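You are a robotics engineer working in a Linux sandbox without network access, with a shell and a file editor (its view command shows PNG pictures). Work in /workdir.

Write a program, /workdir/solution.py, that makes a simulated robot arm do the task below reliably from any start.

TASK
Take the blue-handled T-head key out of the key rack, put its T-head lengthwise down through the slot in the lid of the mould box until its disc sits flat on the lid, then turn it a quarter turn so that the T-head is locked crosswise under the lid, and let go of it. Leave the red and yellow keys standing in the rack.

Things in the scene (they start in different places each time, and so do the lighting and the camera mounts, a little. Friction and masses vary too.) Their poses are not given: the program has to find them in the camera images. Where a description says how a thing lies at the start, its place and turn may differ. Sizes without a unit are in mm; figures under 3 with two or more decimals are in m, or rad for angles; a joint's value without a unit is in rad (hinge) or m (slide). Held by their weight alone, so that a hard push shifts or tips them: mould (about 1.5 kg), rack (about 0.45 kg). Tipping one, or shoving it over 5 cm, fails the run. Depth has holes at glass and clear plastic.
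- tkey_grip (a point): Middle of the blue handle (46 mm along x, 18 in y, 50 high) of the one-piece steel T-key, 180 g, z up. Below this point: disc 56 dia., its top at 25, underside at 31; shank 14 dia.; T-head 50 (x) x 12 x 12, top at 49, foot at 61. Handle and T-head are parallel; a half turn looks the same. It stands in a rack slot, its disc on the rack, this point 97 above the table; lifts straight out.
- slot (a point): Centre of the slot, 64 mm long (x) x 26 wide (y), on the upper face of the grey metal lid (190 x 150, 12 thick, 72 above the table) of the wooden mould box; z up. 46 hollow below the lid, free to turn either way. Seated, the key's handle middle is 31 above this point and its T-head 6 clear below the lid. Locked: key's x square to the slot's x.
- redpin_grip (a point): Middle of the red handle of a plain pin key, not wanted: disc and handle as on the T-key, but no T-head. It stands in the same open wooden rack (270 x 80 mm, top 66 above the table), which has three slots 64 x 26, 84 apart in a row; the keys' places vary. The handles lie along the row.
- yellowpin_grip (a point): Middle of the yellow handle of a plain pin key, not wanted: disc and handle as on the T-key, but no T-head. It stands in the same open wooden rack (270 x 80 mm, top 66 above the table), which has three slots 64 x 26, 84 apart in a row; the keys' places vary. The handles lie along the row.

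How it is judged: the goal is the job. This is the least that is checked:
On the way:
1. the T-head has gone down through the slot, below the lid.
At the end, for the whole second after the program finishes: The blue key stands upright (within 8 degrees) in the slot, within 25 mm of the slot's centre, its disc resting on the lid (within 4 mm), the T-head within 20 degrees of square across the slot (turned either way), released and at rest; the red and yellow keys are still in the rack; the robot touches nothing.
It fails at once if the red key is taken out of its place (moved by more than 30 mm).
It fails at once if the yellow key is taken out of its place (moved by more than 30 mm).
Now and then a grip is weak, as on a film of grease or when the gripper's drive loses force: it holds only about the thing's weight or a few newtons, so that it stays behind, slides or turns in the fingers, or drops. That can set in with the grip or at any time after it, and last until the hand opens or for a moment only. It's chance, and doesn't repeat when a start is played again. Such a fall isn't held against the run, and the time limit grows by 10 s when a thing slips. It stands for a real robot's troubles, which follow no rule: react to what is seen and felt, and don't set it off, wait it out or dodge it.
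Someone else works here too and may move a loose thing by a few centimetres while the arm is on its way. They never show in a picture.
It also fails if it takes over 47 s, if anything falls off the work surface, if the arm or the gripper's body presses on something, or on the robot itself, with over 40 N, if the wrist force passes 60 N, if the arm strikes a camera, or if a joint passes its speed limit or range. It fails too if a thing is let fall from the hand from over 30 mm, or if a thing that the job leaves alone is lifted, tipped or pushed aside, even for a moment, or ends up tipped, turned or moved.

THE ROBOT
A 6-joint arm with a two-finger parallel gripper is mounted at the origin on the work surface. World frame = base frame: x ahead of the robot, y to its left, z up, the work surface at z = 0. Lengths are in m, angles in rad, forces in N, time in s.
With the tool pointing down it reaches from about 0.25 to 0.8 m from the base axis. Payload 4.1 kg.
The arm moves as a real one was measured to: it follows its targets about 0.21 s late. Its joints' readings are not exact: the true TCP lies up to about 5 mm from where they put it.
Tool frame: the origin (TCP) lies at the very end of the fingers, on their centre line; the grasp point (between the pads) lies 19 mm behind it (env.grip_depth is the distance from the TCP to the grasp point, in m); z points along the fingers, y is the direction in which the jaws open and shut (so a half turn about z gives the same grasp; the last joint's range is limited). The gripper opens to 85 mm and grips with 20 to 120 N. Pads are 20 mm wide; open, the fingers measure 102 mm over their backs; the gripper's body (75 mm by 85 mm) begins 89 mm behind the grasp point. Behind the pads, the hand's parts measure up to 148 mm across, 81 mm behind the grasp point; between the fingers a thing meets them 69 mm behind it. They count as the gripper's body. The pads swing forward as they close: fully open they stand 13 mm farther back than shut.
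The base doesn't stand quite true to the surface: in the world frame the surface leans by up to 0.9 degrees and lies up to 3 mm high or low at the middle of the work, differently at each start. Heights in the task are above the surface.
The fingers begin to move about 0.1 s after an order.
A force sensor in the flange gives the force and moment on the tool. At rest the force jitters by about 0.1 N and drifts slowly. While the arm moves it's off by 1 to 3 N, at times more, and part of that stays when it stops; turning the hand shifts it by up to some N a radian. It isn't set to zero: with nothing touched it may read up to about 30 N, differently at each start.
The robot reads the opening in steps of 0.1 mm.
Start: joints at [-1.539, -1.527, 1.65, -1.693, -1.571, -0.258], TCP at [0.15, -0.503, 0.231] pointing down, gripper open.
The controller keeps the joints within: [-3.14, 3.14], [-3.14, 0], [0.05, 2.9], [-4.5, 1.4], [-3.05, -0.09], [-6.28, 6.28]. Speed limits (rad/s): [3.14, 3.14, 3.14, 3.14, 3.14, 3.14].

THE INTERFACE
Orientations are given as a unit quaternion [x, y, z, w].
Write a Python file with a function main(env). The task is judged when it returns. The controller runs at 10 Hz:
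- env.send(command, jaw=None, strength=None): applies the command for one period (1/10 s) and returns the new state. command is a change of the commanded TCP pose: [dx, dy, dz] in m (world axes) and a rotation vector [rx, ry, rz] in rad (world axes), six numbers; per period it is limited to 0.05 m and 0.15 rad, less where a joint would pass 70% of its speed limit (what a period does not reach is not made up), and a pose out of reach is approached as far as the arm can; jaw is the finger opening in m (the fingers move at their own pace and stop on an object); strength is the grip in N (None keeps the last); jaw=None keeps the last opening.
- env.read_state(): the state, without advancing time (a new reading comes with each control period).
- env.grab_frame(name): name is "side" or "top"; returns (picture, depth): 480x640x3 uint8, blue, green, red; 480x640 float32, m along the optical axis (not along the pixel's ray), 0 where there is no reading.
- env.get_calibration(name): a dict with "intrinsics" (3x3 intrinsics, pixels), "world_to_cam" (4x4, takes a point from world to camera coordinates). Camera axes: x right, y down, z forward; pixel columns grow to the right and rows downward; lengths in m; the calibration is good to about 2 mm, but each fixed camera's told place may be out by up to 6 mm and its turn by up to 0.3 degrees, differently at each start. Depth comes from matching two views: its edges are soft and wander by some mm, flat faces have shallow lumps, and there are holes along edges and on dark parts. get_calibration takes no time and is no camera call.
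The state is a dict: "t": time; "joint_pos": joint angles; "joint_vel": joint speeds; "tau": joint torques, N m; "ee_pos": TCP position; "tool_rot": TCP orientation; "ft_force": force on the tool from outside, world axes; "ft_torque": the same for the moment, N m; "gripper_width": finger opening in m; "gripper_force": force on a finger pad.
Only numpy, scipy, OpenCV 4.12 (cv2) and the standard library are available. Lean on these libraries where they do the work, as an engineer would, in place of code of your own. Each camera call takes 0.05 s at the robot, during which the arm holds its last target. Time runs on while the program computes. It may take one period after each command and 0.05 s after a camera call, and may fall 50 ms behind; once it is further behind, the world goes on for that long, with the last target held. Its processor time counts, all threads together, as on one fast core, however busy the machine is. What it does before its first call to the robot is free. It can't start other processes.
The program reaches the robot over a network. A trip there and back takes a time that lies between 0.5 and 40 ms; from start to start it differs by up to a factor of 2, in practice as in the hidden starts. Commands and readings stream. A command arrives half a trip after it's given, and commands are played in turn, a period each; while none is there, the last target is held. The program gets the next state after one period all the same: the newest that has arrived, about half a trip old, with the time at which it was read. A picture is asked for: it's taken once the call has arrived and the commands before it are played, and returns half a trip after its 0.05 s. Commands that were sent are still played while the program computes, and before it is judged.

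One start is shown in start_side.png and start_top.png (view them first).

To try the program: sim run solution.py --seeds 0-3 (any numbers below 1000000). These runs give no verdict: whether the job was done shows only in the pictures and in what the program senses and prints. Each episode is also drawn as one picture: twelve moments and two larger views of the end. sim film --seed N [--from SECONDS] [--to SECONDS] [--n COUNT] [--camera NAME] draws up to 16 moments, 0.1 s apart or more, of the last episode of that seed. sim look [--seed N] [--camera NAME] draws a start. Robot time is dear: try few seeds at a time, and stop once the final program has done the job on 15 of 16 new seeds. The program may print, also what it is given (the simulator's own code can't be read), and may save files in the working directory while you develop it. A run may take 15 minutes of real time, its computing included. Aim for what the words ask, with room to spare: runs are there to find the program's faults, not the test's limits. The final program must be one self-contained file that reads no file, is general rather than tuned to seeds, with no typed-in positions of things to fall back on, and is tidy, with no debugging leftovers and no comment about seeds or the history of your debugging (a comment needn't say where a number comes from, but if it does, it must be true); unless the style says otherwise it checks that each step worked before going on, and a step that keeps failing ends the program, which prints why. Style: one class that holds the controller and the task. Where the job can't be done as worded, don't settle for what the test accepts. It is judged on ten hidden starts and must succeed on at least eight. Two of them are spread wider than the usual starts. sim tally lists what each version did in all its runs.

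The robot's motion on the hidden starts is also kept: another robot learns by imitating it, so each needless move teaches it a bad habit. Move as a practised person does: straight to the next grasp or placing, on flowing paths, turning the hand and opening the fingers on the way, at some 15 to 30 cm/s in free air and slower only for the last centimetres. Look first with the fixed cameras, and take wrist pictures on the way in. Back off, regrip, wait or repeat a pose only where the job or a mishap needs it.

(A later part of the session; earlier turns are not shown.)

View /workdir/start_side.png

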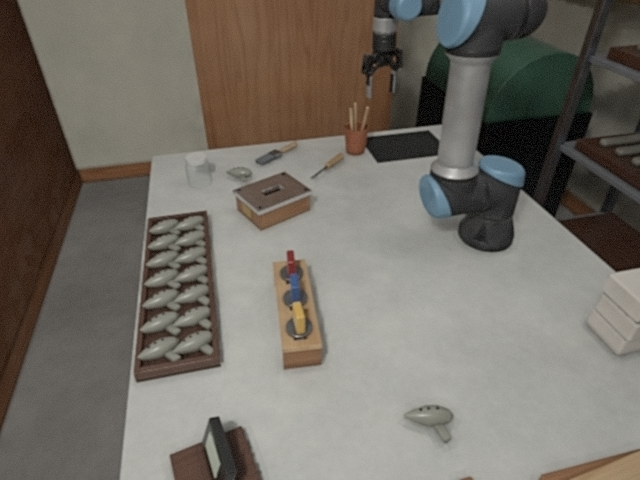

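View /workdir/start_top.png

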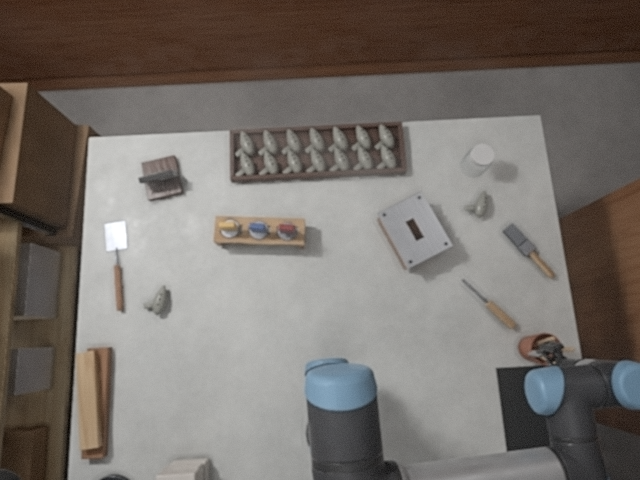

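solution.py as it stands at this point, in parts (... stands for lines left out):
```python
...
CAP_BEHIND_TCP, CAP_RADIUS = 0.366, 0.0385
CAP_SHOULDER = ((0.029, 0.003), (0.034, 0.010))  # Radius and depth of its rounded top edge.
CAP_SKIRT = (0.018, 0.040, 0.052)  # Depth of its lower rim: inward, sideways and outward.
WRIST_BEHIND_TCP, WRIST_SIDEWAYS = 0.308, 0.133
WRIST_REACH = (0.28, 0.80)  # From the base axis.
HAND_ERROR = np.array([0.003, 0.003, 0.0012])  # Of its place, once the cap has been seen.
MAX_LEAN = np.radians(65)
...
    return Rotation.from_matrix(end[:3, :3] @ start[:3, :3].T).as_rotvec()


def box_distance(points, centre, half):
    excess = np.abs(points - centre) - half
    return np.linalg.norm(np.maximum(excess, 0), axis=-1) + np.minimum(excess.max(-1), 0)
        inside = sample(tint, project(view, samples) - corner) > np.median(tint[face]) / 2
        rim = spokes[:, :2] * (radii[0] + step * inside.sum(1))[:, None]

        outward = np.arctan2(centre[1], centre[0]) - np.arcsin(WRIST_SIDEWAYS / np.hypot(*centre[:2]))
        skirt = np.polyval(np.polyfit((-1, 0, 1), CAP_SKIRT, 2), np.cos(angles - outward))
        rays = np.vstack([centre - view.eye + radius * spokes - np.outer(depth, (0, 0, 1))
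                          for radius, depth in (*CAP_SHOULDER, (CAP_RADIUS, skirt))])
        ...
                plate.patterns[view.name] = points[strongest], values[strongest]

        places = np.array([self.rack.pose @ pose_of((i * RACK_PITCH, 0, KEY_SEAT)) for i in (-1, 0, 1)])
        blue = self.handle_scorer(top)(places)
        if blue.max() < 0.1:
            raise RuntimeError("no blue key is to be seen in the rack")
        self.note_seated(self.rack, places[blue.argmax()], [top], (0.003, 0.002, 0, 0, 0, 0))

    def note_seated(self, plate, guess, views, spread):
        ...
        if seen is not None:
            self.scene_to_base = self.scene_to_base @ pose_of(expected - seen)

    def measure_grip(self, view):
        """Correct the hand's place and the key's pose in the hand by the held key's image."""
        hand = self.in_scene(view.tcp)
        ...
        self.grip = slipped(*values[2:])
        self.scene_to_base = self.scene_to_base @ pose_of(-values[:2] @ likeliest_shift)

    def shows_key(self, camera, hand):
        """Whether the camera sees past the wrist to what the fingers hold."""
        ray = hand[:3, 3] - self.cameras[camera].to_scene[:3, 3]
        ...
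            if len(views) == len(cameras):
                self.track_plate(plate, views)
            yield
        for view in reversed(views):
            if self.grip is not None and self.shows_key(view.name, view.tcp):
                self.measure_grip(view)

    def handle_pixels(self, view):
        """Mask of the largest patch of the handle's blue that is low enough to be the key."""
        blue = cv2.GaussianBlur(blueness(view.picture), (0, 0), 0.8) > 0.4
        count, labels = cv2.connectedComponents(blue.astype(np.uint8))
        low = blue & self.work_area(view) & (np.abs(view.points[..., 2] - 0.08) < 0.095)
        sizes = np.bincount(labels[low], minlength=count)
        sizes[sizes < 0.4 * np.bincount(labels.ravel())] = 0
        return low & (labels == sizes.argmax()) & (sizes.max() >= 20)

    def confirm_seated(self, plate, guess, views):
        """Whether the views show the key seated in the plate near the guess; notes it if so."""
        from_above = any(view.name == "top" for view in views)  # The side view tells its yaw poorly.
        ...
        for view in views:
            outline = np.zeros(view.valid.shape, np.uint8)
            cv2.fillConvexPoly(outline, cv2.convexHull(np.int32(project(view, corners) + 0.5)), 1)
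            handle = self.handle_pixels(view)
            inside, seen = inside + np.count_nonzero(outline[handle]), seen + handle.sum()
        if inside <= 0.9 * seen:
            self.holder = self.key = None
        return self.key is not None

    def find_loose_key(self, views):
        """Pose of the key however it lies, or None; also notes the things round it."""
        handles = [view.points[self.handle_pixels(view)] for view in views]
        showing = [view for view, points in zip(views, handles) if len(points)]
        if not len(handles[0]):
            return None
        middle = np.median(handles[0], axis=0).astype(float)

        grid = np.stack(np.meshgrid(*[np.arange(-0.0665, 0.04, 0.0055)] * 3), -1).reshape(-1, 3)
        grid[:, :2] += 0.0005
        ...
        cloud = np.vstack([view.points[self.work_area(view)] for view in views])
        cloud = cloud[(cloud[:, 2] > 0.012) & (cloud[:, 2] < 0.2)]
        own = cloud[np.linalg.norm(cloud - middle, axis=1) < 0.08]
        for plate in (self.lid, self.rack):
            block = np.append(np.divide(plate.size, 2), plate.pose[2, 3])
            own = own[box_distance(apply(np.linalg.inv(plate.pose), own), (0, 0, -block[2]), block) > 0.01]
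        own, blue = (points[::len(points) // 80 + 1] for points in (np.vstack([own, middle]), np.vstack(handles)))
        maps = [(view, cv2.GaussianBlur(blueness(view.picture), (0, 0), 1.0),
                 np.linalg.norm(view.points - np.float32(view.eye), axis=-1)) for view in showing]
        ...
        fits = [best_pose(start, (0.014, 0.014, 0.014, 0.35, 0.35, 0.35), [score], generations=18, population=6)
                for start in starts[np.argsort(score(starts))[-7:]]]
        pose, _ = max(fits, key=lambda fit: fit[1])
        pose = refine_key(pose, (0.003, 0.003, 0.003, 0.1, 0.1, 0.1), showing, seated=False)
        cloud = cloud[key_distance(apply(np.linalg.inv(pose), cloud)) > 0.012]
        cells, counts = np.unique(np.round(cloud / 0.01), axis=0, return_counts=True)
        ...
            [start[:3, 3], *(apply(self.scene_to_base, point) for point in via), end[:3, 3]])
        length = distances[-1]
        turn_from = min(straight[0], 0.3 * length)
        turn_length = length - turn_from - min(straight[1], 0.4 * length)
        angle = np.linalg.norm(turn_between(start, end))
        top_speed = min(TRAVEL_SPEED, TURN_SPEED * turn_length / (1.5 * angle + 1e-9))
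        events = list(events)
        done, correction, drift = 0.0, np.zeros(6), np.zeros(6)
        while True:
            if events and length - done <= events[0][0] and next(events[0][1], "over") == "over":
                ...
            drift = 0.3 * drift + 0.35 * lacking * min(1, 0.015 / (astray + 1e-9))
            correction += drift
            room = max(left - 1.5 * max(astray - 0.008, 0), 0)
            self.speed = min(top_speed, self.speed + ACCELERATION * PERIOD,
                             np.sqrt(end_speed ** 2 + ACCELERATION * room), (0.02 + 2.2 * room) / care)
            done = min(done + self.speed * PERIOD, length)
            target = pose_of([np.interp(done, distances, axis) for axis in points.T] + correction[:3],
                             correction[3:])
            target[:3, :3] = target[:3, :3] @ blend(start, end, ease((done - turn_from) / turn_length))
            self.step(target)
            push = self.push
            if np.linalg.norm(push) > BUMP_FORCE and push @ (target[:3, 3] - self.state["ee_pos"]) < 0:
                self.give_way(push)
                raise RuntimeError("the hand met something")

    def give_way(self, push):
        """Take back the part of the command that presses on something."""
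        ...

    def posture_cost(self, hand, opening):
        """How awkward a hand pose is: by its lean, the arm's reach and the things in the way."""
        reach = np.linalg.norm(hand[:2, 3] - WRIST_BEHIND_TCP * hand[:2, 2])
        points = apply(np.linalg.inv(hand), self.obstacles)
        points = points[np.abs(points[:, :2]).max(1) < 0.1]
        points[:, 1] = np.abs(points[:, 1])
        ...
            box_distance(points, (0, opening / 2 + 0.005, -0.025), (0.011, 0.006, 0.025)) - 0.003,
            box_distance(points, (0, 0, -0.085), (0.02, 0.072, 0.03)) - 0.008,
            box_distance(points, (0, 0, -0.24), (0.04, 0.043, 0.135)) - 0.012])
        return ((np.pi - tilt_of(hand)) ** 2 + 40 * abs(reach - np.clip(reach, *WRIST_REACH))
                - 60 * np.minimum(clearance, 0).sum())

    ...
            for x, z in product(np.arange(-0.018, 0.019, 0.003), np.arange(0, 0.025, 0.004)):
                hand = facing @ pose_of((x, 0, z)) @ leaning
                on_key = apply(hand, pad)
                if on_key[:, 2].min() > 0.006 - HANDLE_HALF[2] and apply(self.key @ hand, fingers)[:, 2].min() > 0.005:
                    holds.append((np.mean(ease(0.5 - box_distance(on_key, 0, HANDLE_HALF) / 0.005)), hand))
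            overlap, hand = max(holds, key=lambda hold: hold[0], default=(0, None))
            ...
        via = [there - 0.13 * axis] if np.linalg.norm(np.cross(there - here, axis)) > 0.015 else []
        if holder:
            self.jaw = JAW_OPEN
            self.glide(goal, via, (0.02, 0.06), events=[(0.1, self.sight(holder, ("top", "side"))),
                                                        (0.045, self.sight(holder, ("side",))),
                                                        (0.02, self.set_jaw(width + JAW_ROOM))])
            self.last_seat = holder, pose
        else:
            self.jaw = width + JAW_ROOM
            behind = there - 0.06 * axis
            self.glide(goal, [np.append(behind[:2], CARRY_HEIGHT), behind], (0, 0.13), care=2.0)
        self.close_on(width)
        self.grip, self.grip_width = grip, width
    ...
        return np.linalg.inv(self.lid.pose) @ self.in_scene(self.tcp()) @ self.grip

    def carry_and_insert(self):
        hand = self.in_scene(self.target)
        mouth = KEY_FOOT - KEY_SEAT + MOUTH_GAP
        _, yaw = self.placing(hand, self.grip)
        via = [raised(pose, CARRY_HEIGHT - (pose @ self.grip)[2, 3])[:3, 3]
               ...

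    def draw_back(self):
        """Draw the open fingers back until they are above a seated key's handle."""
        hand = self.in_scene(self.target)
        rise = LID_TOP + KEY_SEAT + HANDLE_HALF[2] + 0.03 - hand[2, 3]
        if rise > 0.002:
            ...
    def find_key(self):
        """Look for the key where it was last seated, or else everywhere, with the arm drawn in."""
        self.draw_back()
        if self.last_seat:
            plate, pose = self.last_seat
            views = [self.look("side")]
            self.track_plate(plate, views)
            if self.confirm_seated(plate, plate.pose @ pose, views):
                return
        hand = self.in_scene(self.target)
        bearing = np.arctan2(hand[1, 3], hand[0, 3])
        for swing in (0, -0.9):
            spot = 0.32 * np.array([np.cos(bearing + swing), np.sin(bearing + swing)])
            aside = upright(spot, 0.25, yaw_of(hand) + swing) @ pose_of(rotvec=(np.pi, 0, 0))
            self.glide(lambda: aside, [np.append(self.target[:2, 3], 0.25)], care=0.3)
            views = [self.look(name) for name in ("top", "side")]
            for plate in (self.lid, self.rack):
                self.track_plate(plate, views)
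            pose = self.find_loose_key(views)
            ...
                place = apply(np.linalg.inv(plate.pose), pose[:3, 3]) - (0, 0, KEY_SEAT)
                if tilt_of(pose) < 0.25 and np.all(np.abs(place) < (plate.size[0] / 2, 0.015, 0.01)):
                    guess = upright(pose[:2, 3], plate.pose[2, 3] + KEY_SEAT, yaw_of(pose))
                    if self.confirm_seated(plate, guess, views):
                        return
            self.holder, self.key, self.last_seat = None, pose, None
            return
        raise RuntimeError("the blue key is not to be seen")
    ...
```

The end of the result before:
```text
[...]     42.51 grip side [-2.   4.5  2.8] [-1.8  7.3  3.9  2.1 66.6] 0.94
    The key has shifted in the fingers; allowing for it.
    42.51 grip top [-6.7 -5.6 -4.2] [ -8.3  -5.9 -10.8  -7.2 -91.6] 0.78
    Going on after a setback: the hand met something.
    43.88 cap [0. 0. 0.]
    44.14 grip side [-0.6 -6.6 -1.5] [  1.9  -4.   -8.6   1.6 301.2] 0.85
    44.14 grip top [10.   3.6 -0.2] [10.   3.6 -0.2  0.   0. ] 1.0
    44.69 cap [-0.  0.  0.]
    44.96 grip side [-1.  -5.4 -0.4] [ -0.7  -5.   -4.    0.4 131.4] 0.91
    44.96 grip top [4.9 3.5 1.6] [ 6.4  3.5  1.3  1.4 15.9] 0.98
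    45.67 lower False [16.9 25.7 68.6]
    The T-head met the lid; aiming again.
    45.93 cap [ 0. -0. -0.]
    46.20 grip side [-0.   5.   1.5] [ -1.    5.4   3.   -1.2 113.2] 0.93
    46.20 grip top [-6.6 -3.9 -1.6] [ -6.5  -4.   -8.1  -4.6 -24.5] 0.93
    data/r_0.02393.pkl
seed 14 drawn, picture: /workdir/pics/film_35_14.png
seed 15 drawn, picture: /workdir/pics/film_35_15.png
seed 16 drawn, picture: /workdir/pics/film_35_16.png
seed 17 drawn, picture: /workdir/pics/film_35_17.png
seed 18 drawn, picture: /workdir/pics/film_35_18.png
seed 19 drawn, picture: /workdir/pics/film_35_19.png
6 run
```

```bash
cd /workdir; wc -l solution.py; grep -n "def " solution.py | awk '{print $3,$2}' | tr -d '\n' | head -c 0; grep -oE "def \w+" solution.py | sort | uniq -d; cat > t9.py <<'E'
exec(open('rl.py').read())
T=[]
for f in('00211','01811','01675','02598','02468'):
    d,k=load(f);F=d['frames']
    i=next(i for i,x in enumerate(F) if i>4 and x[0]=='top' and x[5] is None)
    T+=[F[i][1][0][100:340,160:520],F[i+1][1][0][120:360,140:500]]
    L=d['log'];q=np.array([s['joint_pos'] for _,_,s in L]);qd=abs(np.array([s['joint_vel'] for _,_,s in L]));j=qd.max(1).argmax();print(f,L[j][2]['t'],qd[j],q[j],q.min(0),q.max(0))
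T=[cv2.resize(t,None,fx=1.4,fy=1.4,interpolation=cv2.INTER_CUBIC) for t in T];sheet(T,4)
d,k=load('02598');log(d,6,7.3);print();log(d,13,16.5)
E
python3 t9.py
```

View /workdir/a.png

View /workdir/pics/film_35_18.png

View /workdir/pics/film_35_17.png

```text
1049 solution.py
def cost
def differences
def score
00211 10.6833 [0.2 1.5 2.2 1.4 0.1 0.7] [ 0.  -0.8  0.7 -0.8 -1.8  2.7] [-1.5 -2.1  0.1 -2.1 -1.8 -1.3] [ 0.3 -0.3  2.  -0.3 -1.4  2.9]
01811 6.25 [0.5 0.  0.  0.  0.  1.6] [-0.4 -1.7  1.9 -1.8 -1.6  0.9] [-3.1 -2.1  1.6 -2.1 -1.8 -0.3] [-0.  -1.5  2.1 -1.4 -1.6  1.9]
01675 11.1583 [0.2 1.6 2.1 1.4 0.1 0.2] [-0.3 -0.9  0.8 -0.8 -1.7 -0.1] [-1.5 -2.2  0.3 -3.1 -1.8 -0.7] [ 0.1 -0.5  2.6 -0.5 -1.1  1.6]
02598 6.1583 [0.3 0.1 0.1 0.  0.  1.5] [-0.4 -1.5  1.7 -1.8 -1.6  0.5] [-1.5 -2.   1.1 -2.1 -1.6 -2.3] [-0.2 -0.9  2.  -0.9 -0.9  1.3]
02468 36.8 [0.  0.  0.  0.  0.  1.4] [-0.8 -1.5  2.  -2.1 -1.6  2.1] [-1.5 -2.1  1.6 -2.6 -1.9 -0.4] [ 0.2 -1.   2.  -1.5 -1.1  3. ]
6.06 [  2.9 -17.6  -0.2] [535.  -38.6 202.6] [-0.6  1.7 -0.7] [ 4.5 -4.3 12. ] 0.0 15.4 66.8
6.16 [  2.9 -17.6  -0.2] [537.8 -56.  203. ] [ 0.1  0.1 -2.6] [ 5.8 -2.4 16.6] 0.0 15.4 66.9
6.26 [  2.9 -17.6  -0.2] [540.7 -73.5 203. ] [ 0.2  0.  -1.2] [ 7.1 -3.  20.7] 0.0 15.4 66.9
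6.36 [  2.9 -17.6  -0.3] [543.6 -91.1 202.9] [ 0.4  0.2 -1.6] [10.9 -1.7 27.3] 0.0 15.4 66.9
6.46 [  2.9 -17.5  -1.2] [ 546.4 -108.6  202.6] [-0.1 -0.5 -1.7] [13.6 -1.  32.6] 0.0 15.4 66.9
6.56 [  2.9 -17.3  -2.8] [ 549.3 -126.1  202. ] [-0.9  0.9 -1.9] [12.4 -0.4 33.9] 0.0 15.4 66.9
6.66 [  2.8 -16.7  -5.3] [ 552.2 -143.6  200.4] [-1.2 -0.8 -0.8] [15.7  0.2 37.5] 0.0 15.4 66.9
6.76 [  2.5 -15.1  -9. ] [ 555.1 -160.7  197.1] [-1.4 -1.7 -2.2] [13.9 -0.3 38.4] 0.024 15.4 66.9
6.92 [  1.  -12.  -12.6] [ 558.8 -184.5  188.2] [-0.5 -1.6 -0.5] [17.2  0.6 41.9] 0.024 24.0 0.0
7.08 [ -0.   -5.5 -12. ] [ 560.5 -199.2  177.3] [-1.9 -0.3  0.2] [12.   3.6 41.9] 0.0 24.0 0.0
7.23 [-0.6 -2.3  3.8] [ 561.  -207.6  166.3] [-1.4 -0.6  0.6] [13.2  3.1 42. ] 0.0 4.3 0.0

13.01 [ 0.4  2.1 -7.5] [ 545.7 -277.6  129.2] [ 0.6 -2.7 -0.1] [-61.2  29.5  46.3] 0.076 76.0 0.0
13.11 [ 0.4  2.2 -6.5] [ 546.  -275.8  120.6] [ 0.5 -2.8 -0.3] [-58.9  30.8  46.1] 0.076 76.0 0.0
13.21 [ 0.4  2.2 -5.7] [ 546.4 -273.8  113. ] [-0.3 -2.7  0.2] [-63.   27.4  46.1] 0.076 76.0 0.0
13.31 [ 0.4  2.2 -5. ] [ 546.8 -271.7  106.3] [-0.2 -2.9 -0. ] [-59.6  30.1  45.8] 0.076 76.0 0.0
13.41 [ 0.4  2.1 -4.4] [ 547.2 -269.5  100.5] [-0.6 -2.9 -0.7] [-60.1  29.8  45.7] 0.076 76.0 0.0
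13.51 [ 0.4  2.  -3.8] [ 547.6 -267.3   95.4] [ 0.3 -2.2  0.1] [-61.7  29.4  47.8] 0.076 76.0 0.0
13.61 [ 0.4  1.9 -3.3] [ 548.  -265.2   90.9] [-0.1 -3.4 -0.8] [-57.5  31.5  45.3] 0.076 76.0 0.0
13.71 [ 0.3  1.8 -2.9] [ 548.4 -263.2   87. ] [ 0.1 -2.8 -0.2] [-59.5  29.8  46.9] 0.076 76.0 0.0
13.81 [ 0.3  1.6 -2.6] [ 548.8 -261.2   83.6] [-0.1 -2.7 -0.6] [-58.6  30.4  46.3] 0.076 76.0 0.0
13.91 [ 0.3  1.4 -2.3] [ 549.1 -259.5   80.6] [-0.2 -2.8 -0.8] [-58.7  29.   44.5] 0.076 76.0 0.0
14.01 [ 0.2  1.3 -2. ] [ 549.5 -257.9   78. ] [-0.3 -2.4 -1.1] [-59.   29.7  45.7] 0.076 76.0 0.0
14.11 [ 0.2  1.1 -1.8] [ 549.7 -256.4   75.7] [ 0.1 -2.5 -0.6] [-58.8  30.5  47.6] 0.076 76.0 0.0
14.21 [ 0.2  1.  -1.6] [ 550.  -255.1   73.6] [-0.1 -2.6 -0.4] [-59.8  28.9  46. ] 0.076 76.0 0.0
14.31 [ 0.2  0.9 -1.4] [ 550.2 -253.9   71.7] [-0.1 -2.4 -0.5] [-59.6  29.1  46. ] 0.076 76.0 0.0
14.41 [ 0.2  0.8 -1.3] [ 550.4 -252.9   70.1] [-0.3 -2.  -0.3] [-60.9  29.4  47.9] 0.076 76.0 0.0
14.51 [ 0.1  0.7 -1.1] [ 550.6 -252.    68.6] [ 0.4 -2.6 -0.6] [-59.9  29.8  47.3] 0.076 76.0 0.0
14.61 [ 0.1  0.6 -1. ] [ 550.7 -251.2   67.3] [ 0.3 -2.9 -0.5] [-58.7  30.2  45.8] 0.076 76.0 0.0
14.71 [ 0.1  0.3 -0.5] [ 550.9 -250.5   66.2] [ 0.1 -2.  -0.1] [-61.1  30.7  48.8] 0.076 76.0 0.0
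14.81 [0. 0. 0.] [ 551.  -249.9   65.3] [-0.  -2.  -0.9] [-60.3  31.2  48.5] 0.0 76.0 0.0
14.91 [0. 0. 0.] [ 552.7 -250.7   66.3] [  7.3 -10.   25.6] [ 118.8 -314.  -126.8] 0.0 64.1 13.0
15.01 [ 2.1 -1.9  3.8] [ 553.4 -251.6   68.3] [  4.1 -16.1  46.4] [ 304.2 -208.3  -46.2] 0.0 49.1 29.8
15.11 [-0.4  0.4 -1.4] [ 554.2 -252.3   69.6] [  4.4 -12.7  34.3] [ 195.7 -181.1  -48.2] 0.0 43.0 67.0
15.21 [-0.  -0.   2.7] [ 554.4 -252.4   69.8] [  3.2 -11.4  29.9] [ 163.2 -150.1  -30.6] 0.0 43.0 67.5
15.31 [ 1.7 -2.1  2.2] [ 554.3 -252.4   70.2] [  5.8 -10.6  16.2] [ -24.9 -180.5  -72.4] 0.0 42.8 64.5
15.41 [-0.1  0.4 -1.4] [ 554.3 -252.5   70.8] [ 2.3 -5.8  6.4] [-44.4 -56.1   1.3] 0.0 42.6 63.4
15.51 [-0.  -0.   2.7] [ 554.3 -252.6   71. ] [-0.7 -3.9  4.9] [-10.7   9.5  47.5] 0.0 42.6 63.2
15.61 [-0.  -0.   2.7] [ 554.3 -252.6   71.6] [ 0.4 -3.3 -2.1] [-95.   21.6  37.5] 0.0 42.5 60.4
15.71 [-0.  -0.   2.7] [ 554.2 -252.5   73.2] [-0.2 -2.5 -3.3] [-90.8  38.7  46.6] 0.0 42.5 60.3
15.81 [-0.  -0.   2.7] [ 554.3 -252.6   75.5] [ 0.4 -2.1 -2.8] [-92.   38.2  48.9] 0.0 42.5 60.3
15.91 [-0.  -0.   2.7] [ 554.3 -252.6   78. ] [ 0.1 -1.9 -2.7] [-92.6  36.5  47.3] 0.0 42.5 60.3
16.01 [-0.  -0.   2.7] [ 554.3 -252.7   80.7] [-0.3 -2.4 -2.4] [-93.   35.1  44.7] 0.0 42.5 60.3
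16.11 [-0.  -0.   2.7] [ 554.3 -252.7   83.3] [ 0.2 -2.3 -2.9] [-91.4  37.1  47.5] 0.0 42.5 60.3
16.21 [-0.  -0.   2.7] [ 554.3 -252.7   86. ] [ 0.1 -2.  -3.4] [-90.1  37.7  47.4] 0.0 42.5 60.3
16.31 [-0.  -0.   2.7] [ 554.3 -252.8   88.6] [-0.1 -2.2 -3.2] [-91.6  38.8  48.9] 0.0 42.5 60.3
16.41 [-0.  -0.   2.7] [ 554.3 -252.8   91.3] [ 0.4 -2.1 -2.4] [-92.8  37.6  48.6] 0.0 42.5 60.3
```

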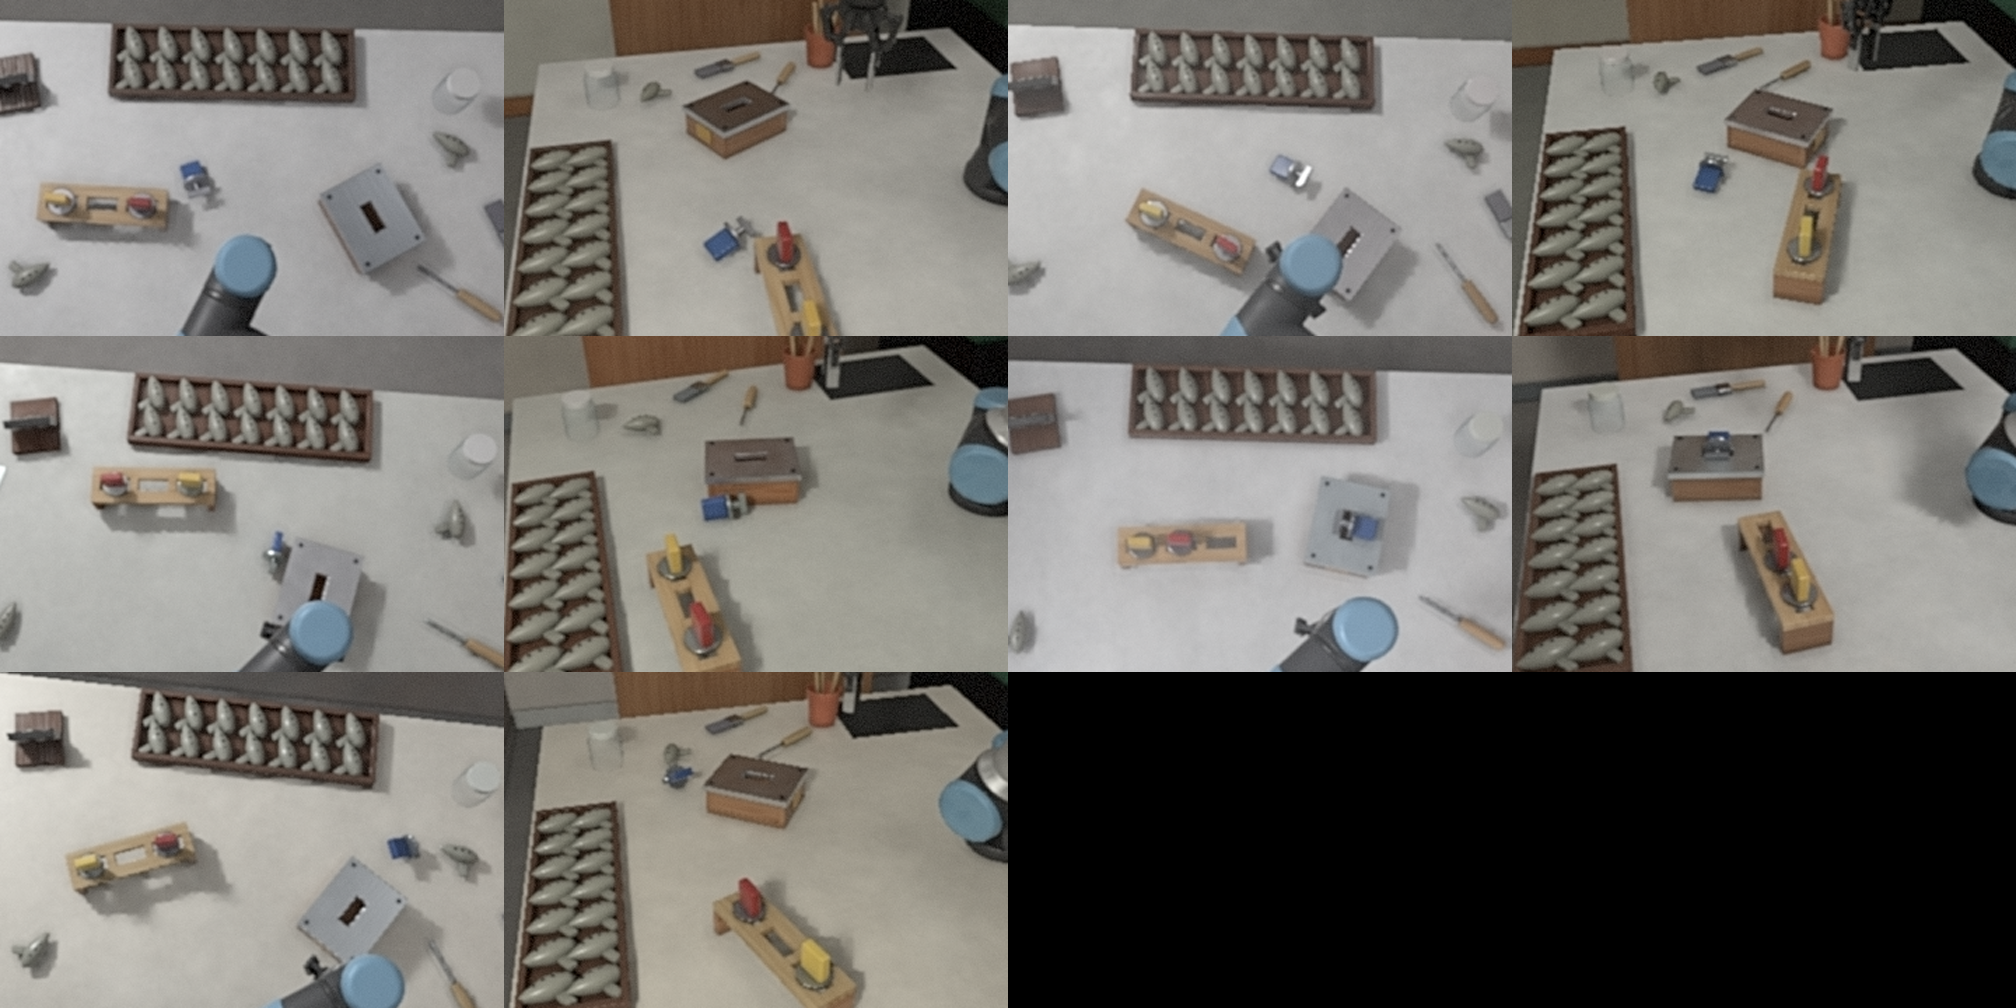

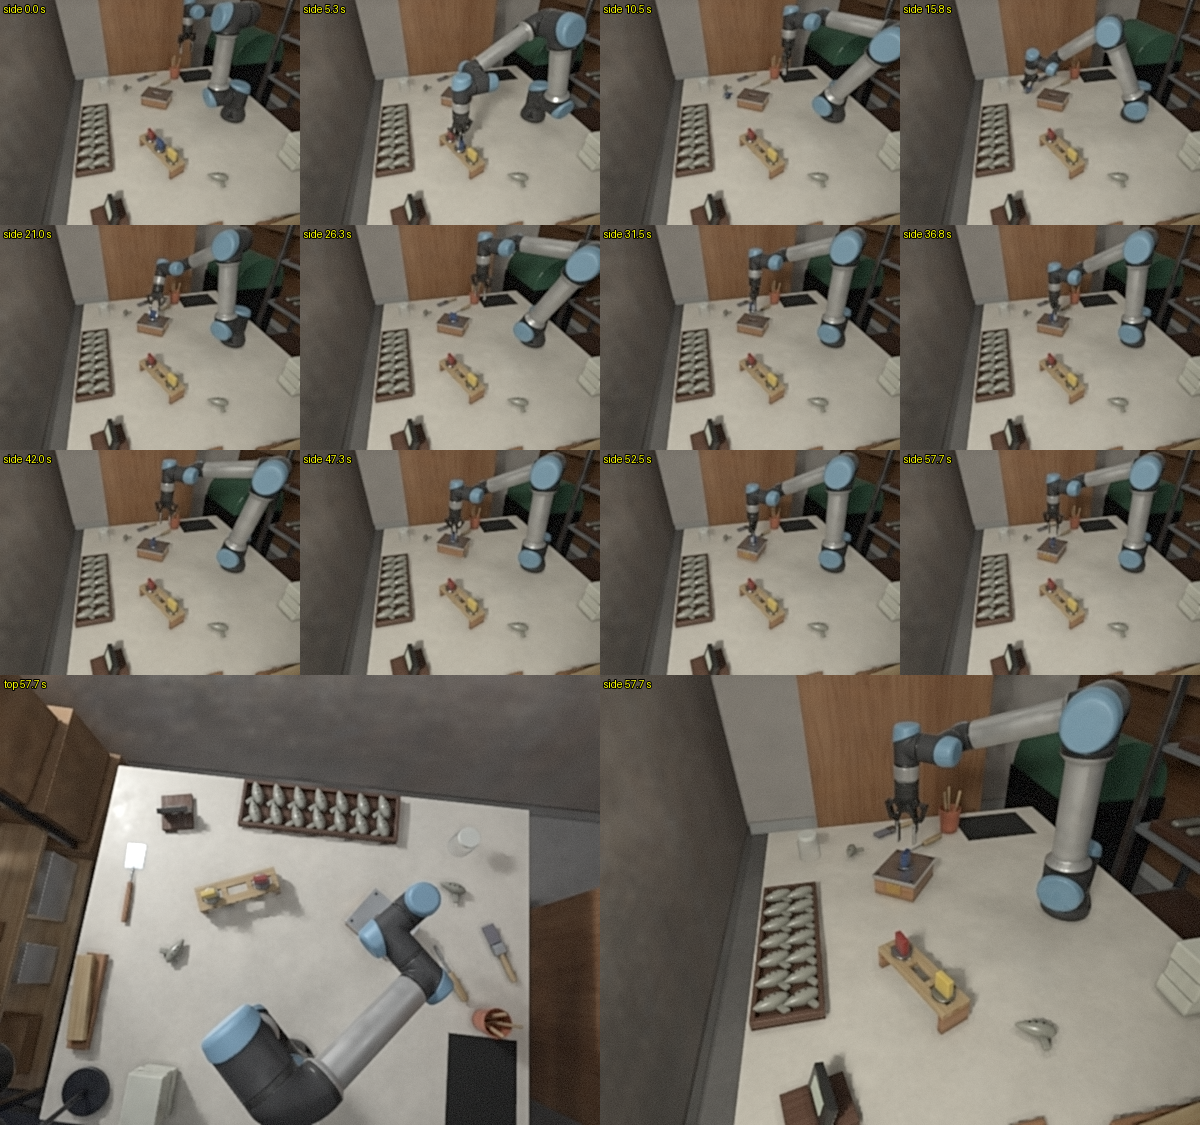

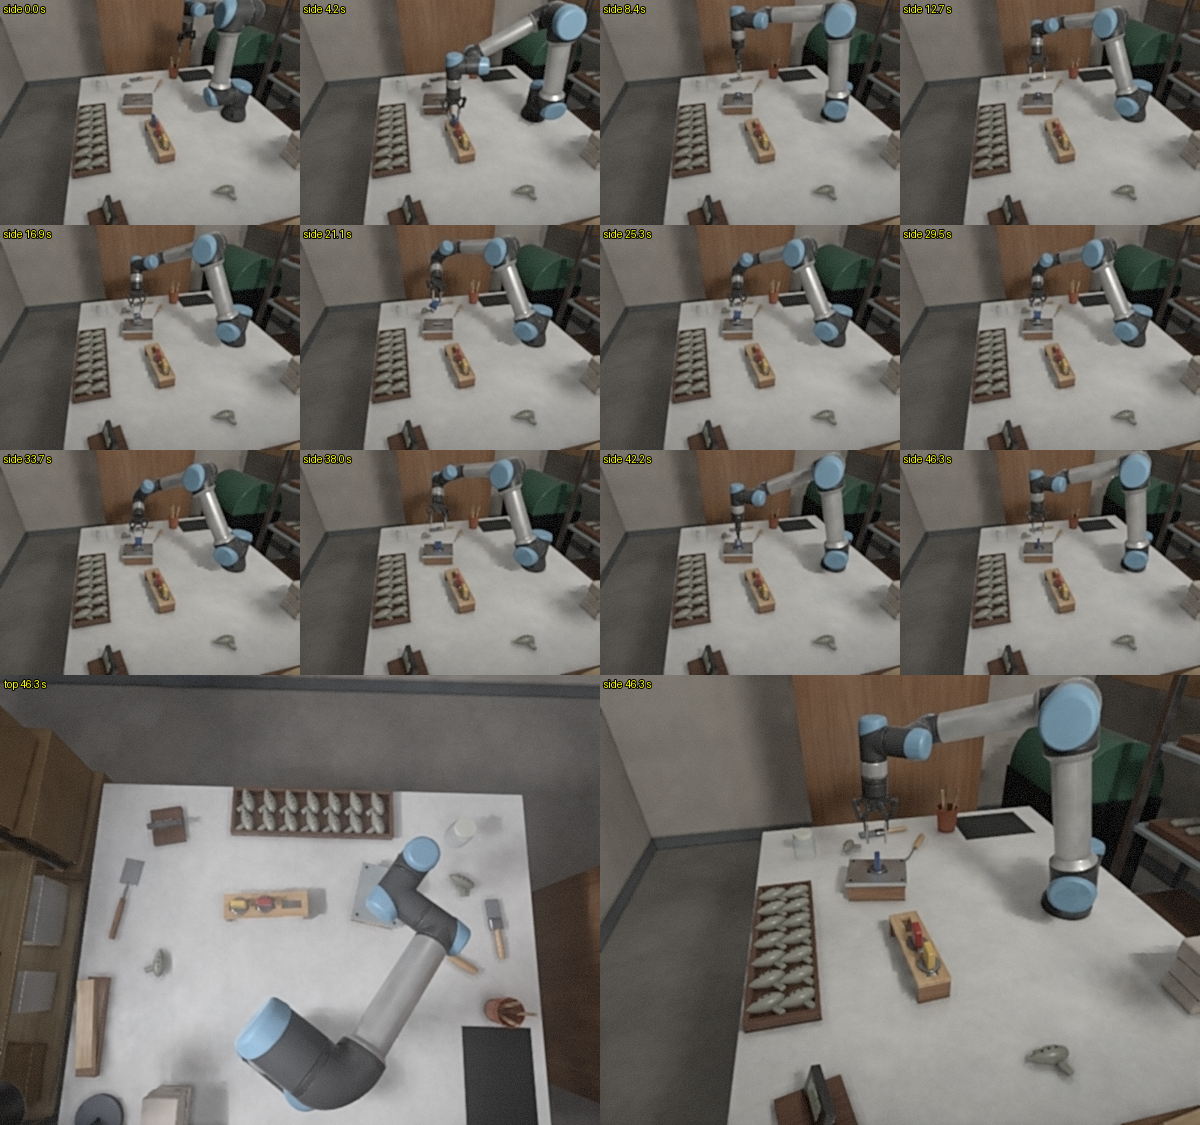

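```bash
cd /workdir; mkdir -p data/drop; for f in 00211 01811 01675 02598 02468; do cp data/r_0.$f.pkl data/drop/; done; rm data/r_0.02393.pkl; python3 - <<'E'
exec(open('ed.py').read())
# choice of the blue key: relative to the red and yellow ones
cut("        blue = self.handle_scorer(top)(places)","        self.note_seated(self.rack",'''        tint = top.picture[..., 0] - np.float32(top.picture[..., 2])
        blue = region_scorer(top, tint, np.array([(x, 0, 0.018) for x in (-0.01, 0, 0.01)]), np.ones(3) / 3)(places)
        if blue.max() < np.median(blue) + 15:
            raise RuntimeError("no blue key is to be seen in the rack")
''')
cut("    def measure_grip","    def shows_key",'''    def measure_grip(self, views):
        """Correct the hand's place and the key's pose in the hand by the held key's images."""
        hands = [self.in_scene(view.tcp) for view in views]
        shifts = np.eye(3)
        if len(views) == 1:  # The likeliest shifts that move the image sideways and upward.
            ray = (hands[0] @ self.grip)[:3, 3] - views[0].eye
            across = np.array([np.cross(ray, (0, 0, 1)), np.cross(np.cross(ray, (0, 0, 1)), ray)])
            across /= np.linalg.norm(across, axis=1, keepdims=True)
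            weighted = across * HAND_ERROR ** 2
            shifts = np.linalg.solve(weighted @ across.T, weighted)
        count = len(shifts)
        pads = pose_of((0, 0, -self.env.grip_depth))

        def slipped(sideways, forward=0.0, swing=0.0):
            return pads @ pose_of((sideways, 0, forward), (0, swing, 0)) @ np.linalg.inv(pads) @ self.grip

        slips = np.array([(-slide * hands[0][2, 0], -slide * hands[0][2, 2], swing)
                          for slide in np.arange(-0.007, 0.036, 0.007) for swing in (0, -0.25, 0.25)])
        grips = np.array([slipped(*slip) for slip in slips])
        if max(self.handle_scorer(view)(hand @ grips).max() for view, hand in zip(views, hands)) < 0.03:
            return
        comparers = [(key_comparer(view, hand @ grips, hand=hand, width=self.grip_width), hand)
                     for view, hand in zip(views, hands)]

        def differences(values):
            grip = slipped(*values[count:])
            return np.concatenate([compare(hand @ grip, values[:count] @ shifts) for compare, hand in comparers])

        values, firm_mismatch = fit_drawing(
            differences, [(*shift, 0) for shift in product((0, -0.005, 0.005), repeat=count)],
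            [0.004] * count + [0.002], [0.001] * (count + 1))
        loose, loose_mismatch = fit_drawing(
            differences, [(*values[:count], *slip) for slip in slips + (values[count], 0, 0)],
            [0.004] * count + [0.004, 0.02, 0.2], [0.001] * (count + 2) + [0.04])
        self.dbg = values*1e3, loose*1e3, round(loose_mismatch/firm_mismatch,2)
        if loose_mismatch < 0.82 * firm_mismatch and (abs(loose[-2]) > 0.005 or abs(loose[-1]) > 0.1):
            print("The key has shifted in the fingers; allowing for it.")
            values = loose
        self.grip = slipped(*values[count:])
        self.scene_to_base = self.scene_to_base @ pose_of(-values[:count] @ shifts)

''')
cut("        for view in reversed(views):","    def handle_pixels",'''        views = [view for view in views if self.shows_key(view.name, view.tcp)]
        if views and self.grip is not None:
            self.measure_grip(views)

''')
rep('''            handle = self.handle_pixels(view)
''','''            handle = self.handle_pixels(view)
''')
rep('''        low = blue & self.work_area(view) & (np.abs(view.points[..., 2] - 0.08) < 0.095)
''','''        low = blue & self.work_area(view) & (np.abs(view.points[..., 2] - 0.08) < 0.095)
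''')
cut("    def confirm_seated","    def find_loose_key",'''    def confirm_seated(self, plate, pose):
        """Whether the side camera sees the key seated near this pose in the plate; notes it if so."""
        view = self.look("side")
        self.track_plate(plate, [view])
        self.note_seated(plate, plate.pose @ pose, [view], (0.002, 0.002, 0, 0, 0, 0))
        corners = apply(self.key_pose(), np.array(list(product((-1, 1), repeat=3))) * (HANDLE_HALF + 0.003))
        outline = np.zeros(view.valid.shape, np.uint8)
        cv2.fillConvexPoly(outline, cv2.convexHull(np.int32(project(view, corners) + 0.5)), 1)
        not_mirrored = view.points[..., 2] > plate.pose[2, 3] + 0.015
        inside = outline[self.handle_pixels(view) & not_mirrored]
        if not inside.size or inside.mean() < 0.9:
            self.holder = self.key = None
        return self.key is not None

''')
rep('''        if not len(handles[0]):
            return None
        middle = np.median(handles[0], axis=0).astype(float)
''','''        if not showing:
            return None
        middle = np.median(np.vstack(handles), axis=0).astype(float)
''')
rep("0.1, 0.1, 0.1), showing, seated=False)","0.1, 0.1, 0.1), showing, seated=False)")
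cut("        if self.last_seat:\n","        hand = self.in_scene(self.target)\n        bearing","        if self.last_seat and self.confirm_seated(*self.last_seat):\n            return\n        self.last_seat = None\n")
rep('''                    if self.confirm_seated(plate, guess, views):
                        return
            self.holder, self.key, self.last_seat = None, pose, None''','''                    self.note_seated(plate, guess, views, (0.003, 0.003, 0, 0, 0, 0.15))
                    return
            self.holder, self.key = None, pose''')
rep('''        bearing = np.arctan2(hand[1, 3], hand[0, 3])
        for swing in (0, -0.9):
            spot = 0.32 *''','''        bearing = np.arctan2(hand[1, 3], hand[0, 3])
        for swing in (0, -0.9 if bearing > -0.6 else 0.9):
            spot = 0.3 *''')
# reach
rep("WRIST_BEHIND_TCP, WRIST_SIDEWAYS = 0.308, 0.133","WRIST_BEHIND_TCP, WRIST_SIDEWAYS, WRIST_LINK, SHOULDER_HEIGHT = 0.308, 0.133, 0.100, 0.163")
rep("WRIST_REACH = (0.28, 0.80)  # From the base axis.","ARM_SPAN = (0.25, 0.78)  # Shoulder to wrist, with the elbow neither folded nor straight.")
rep("        outward = np.arctan2(centre[1], centre[0]) - np.arcsin(WRIST_SIDEWAYS / np.hypot(*centre[:2]))\n","")
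rep("angles - outward","angles - arm_bearing(centre)")
rep("def box_distance",'''def arm_bearing(wrist):
    """Direction of the arm's plane when the centre of its wrist is here."""
    return np.arctan2(wrist[1], wrist[0]) - np.arcsin(min(WRIST_SIDEWAYS / np.hypot(*wrist[:2]), 1))


def arm_span(hand):
    """Distance that upper arm and forearm have to span for this hand pose."""
    wrist = hand[:3, 3] - WRIST_BEHIND_TCP * hand[:3, 2]
    bearing = arm_bearing(wrist)
    sideways = np.array([-np.sin(bearing), np.cos(bearing), 0])
    link = np.cross(hand[:3, 2], sideways)
    return np.linalg.norm(wrist - WRIST_SIDEWAYS * sideways - WRIST_LINK * link / np.linalg.norm(link)
                          - (0, 0, SHOULDER_HEIGHT))


def box_distance''')
rep("        reach = np.linalg.norm(hand[:2, 3] - WRIST_BEHIND_TCP * hand[:2, 2])\n","        spans = np.array([arm_span(hand), arm_span(raised(hand @ pose_of((0, 0, -0.02)), 0.18 - hand[2, 3]))])\n")
rep("40 * abs(reach - np.clip(reach, *WRIST_REACH))","100 * np.abs(spans - np.clip(spans, *ARM_SPAN)).max()")
# floor under the fingers
rep("on_key[:, 2].min() > 0.006 - HANDLE_HALF[2] and apply(self.key @ hand, fingers)[:, 2].min() > 0.005:","(on_key[:, 2].min() > 0.006 - HANDLE_HALF[2]\n                        and self.ground_distance(apply(self.key @ hand, fingers)).min() > 0.005):")
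cut("        for plate in (self.lid, self.rack):\n            block","        own, blue =","        own = own[self.ground_distance(own) > 0.01]\n")
rep("    def find_loose_key",'''    def ground_distance(self, points):
        """Distance of scene points from the table, the mould and the rack."""
        distance = points[:, 2]
        for plate in (self.lid, self.rack):
            half = np.append(np.divide(plate.size, 2), plate.pose[2, 3])
            local = apply(np.linalg.inv(plate.pose), points)
            distance = np.minimum(distance, box_distance(local, (0, 0, -half[2]), half))
        return distance

    def find_loose_key''')
rep('''            behind = there - 0.06 * axis
            self.glide(goal, [np.append(behind[:2], CARRY_HEIGHT), behind], (0, 0.13), care=2.0)''','''            behind = there - 0.02 * axis
            self.glide(goal, [np.append(behind[:2], 0.2), behind], (0, 0.13), care=1.3)''')
# glide
rep("min(straight[1], 0.4 * length)","min(straight[1], 0.45 * length)")
rep("        top_speed = min(TRAVEL_SPEED, TURN_SPEED * turn_length / (1.5 * angle + 1e-9))\n","        turning_speed = TURN_SPEED * turn_length / (1.5 * angle + 1e-9)\n")
rep('''            self.speed = min(top_speed, self.speed + ACCELERATION * PERIOD,
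''','''            off_turn = max(turn_from - done, done - turn_from - turn_length, 0)
            self.speed = min(TRAVEL_SPEED * min(self.state["joint_pos"][2] / 1.2 + 0.05, 1),  # Slower at full stretch.
                             self.speed + ACCELERATION * PERIOD,
                             np.sqrt(turning_speed ** 2 + ACCELERATION * off_turn),
''')
rep('''            self.step(target)
            push = self.push
            if np.linalg.norm(push) > BUMP_FORCE and push @ (target[:3, 3] - self.state["ee_pos"]) < 0:
                self.give_way(push)
                raise RuntimeError("the hand met something")
''','''            heading = (target - self.target)[:3, 3]
            self.step(target)
            if np.linalg.norm(self.push) > BUMP_FORCE and self.push @ heading < 0:
                self.give_way(self.push)
                raise RuntimeError("the hand met something")
            strained |= np.abs(self.state["joint_vel"]).max() > 2.0 or self.state["joint_pos"][2] < 0.3
            if strained and length - done < 0.06:
                strained = False
                correction += self.resynchronise()

    def resynchronise(self):
        """Take the arm's pose at rest as its target; returns what the controller's limits had cut off."""
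        wanted, self.speed = self.target, 0.0
        for _ in range(6):
            self.step(wanted)
        self.target = self.tcp()
        return np.append((self.target - wanted)[:3, 3], turn_between(wanted, self.target))
''')
rep("done, correction, drift = 0.0, np.zeros(6), np.zeros(6)","done, correction, drift, strained = 0.0, np.zeros(6), np.zeros(6), False")
rep("self.glide(goal, via, (0.02, 0.06), events","self.glide(goal, via, (0.02, 0.12), events")
save()
s=open('rec.txt').read()
s=s.replace("v.name,*get","len(v),*get").replace("(s,pl,g,v)","(s,pl,g)").replace("(pl,g,v)","(pl,g)").replace("frames=r.frames","frames=r.frames[:26]")
open('rec.txt','w').write(s)
E
cat > t9.py <<'E'
exec(open('rl.py').read())
T=[]
for f in('00211','01811','01675','02598','02468'):
    d,k=load('data/drop/r_0.%s.pkl'%f);F=d['frames']
    i=next(i for i,x in enumerate(F) if i>4 and x[0]=='top' and x[5] is None)
    vs=[view(k,i),view(k,i+1)];k.track_plate(k.lid,vs);t=time.process_time();k.key=p=k.find_loose_key(vs);k.holder=None;T+=[ovk(v,[p],22) for v in vs]
    try:
        g,w=k.plan_loose_grip();h=p@np.linalg.inv(g);print(f,p[:3,3]*1e3,np.degrees(tilt_of(p)),w,180-np.degrees([tilt_of(h),tilt_of(g)]),arm_span(h),k.posture_cost(h,w+.03),k.placing(h,g),time.process_time()-t)
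    except RuntimeError as e: print(f,e)
    J=[j for j,x in enumerate(F) if j>i and x[0]=='top' and x[5] is not None]
    if J:
        j=J[1 if f=='02598' else 0];vs=[view(k,j),view(k,j+1)];k.grip=F[J[0]][5];k.scene_to_base=F[J[0]][4];k.grip_width=.018 if f=='01675' else .046
        for _ in range(3): k.measure_grip([v for v in vs if k.shows_key(v.name,v.tcp)]);print('   ',*k.dbg)
        T+=[ovk(v,[k.in_scene(v.tcp)@k.grip],22) for v in vs]
    if f=='02468':
        j=next(j for j,x in enumerate(F) if x[3]['t']>23);k.env.i=j;print(k.confirm_seated(k.lid,upright((0,0),.031,0)));T.append(ovk(view(k,j),[k.lid.pose@upright((0,0),.031,0)],22))
sheet(T,6)
E
python3 t9.py
```

View /workdir/a.png

```text
00211 the key lies where the hand can't take it
    [ 6.6  4.1  5.  -1.8] [ 6.8  3.6  4.7 -2.5  0.2 25.8] 0.98
    [ 0.1 -0.8 -0.9 -0.7] [ 0.5 -2.1 -2.7 -3.2  0.1 27.5] 0.96
    [ 0. -0. -0.  0.] [ 0.6 -1.7 -2.2 -3.   0.2 32.4] 0.96
01811 [610.8 -74.8  15.8] 107.62774610259706 0.046 [47.6 60. ] 0.6338530201795008 0.691097945180414 (np.float64(1.284869392138524), 0) 0.3695110439999998
01675 the key lies where the hand can't take it
    [-4.   1.1 -2.8] [ -2.6   2.4  -2.6   2.9 -20.5] 0.86
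    [ 0. -0. -0.] [  1.4   1.3   0.1   3.  -18.3] 0.87
    [0. 0. 0.] [  1.5   1.4   0.2   3.1 -18.4] 0.87
02598 [ 545.6 -231.1   80.2] 91.45717655861759 0.046 [51.5 40. ] 0.6128780280961346 1.006789759464392 (np.float64(0.7988817977821643), 0) 0.5181840290000004
The key has shifted in the fingers; allowing for it.
    [ 4.   0.3 -8.3  9.7] [   4.3    0.6   -6.1   19.4   -1.5 -149.4] 0.8
    [ 0.1 -0.8 -0.6 -0. ] [ 0.1 -0.6  0.3  1.1  0.3  9.2] 1.0
    [0. 0. 0. 0.] [0.1 0.2 1.  1.1 0.4 9.6] 1.0
02468 [ 618.1 -339.2   37.5] 55.330348229878176 0.046 [25.7 30. ] 0.5305162819867963 0.20189516254831935 (np.float64(0.4140360239826737), 0) 0.7313110699999994
    [ 0.5 -7.8  2.6 -4.6] [  0.3  -8.7   2.8  -5.    0.4 -52.7] 0.97
    [-0.1 -0.4 -0.  -0.7] [ -0.6  -1.6   0.7  -1.    1.1 -62.1] 0.97
    [0. 0. 0. 0.] [ -0.2  -0.9   0.4  -0.3   0.7 -61.4] 0.97
True
```

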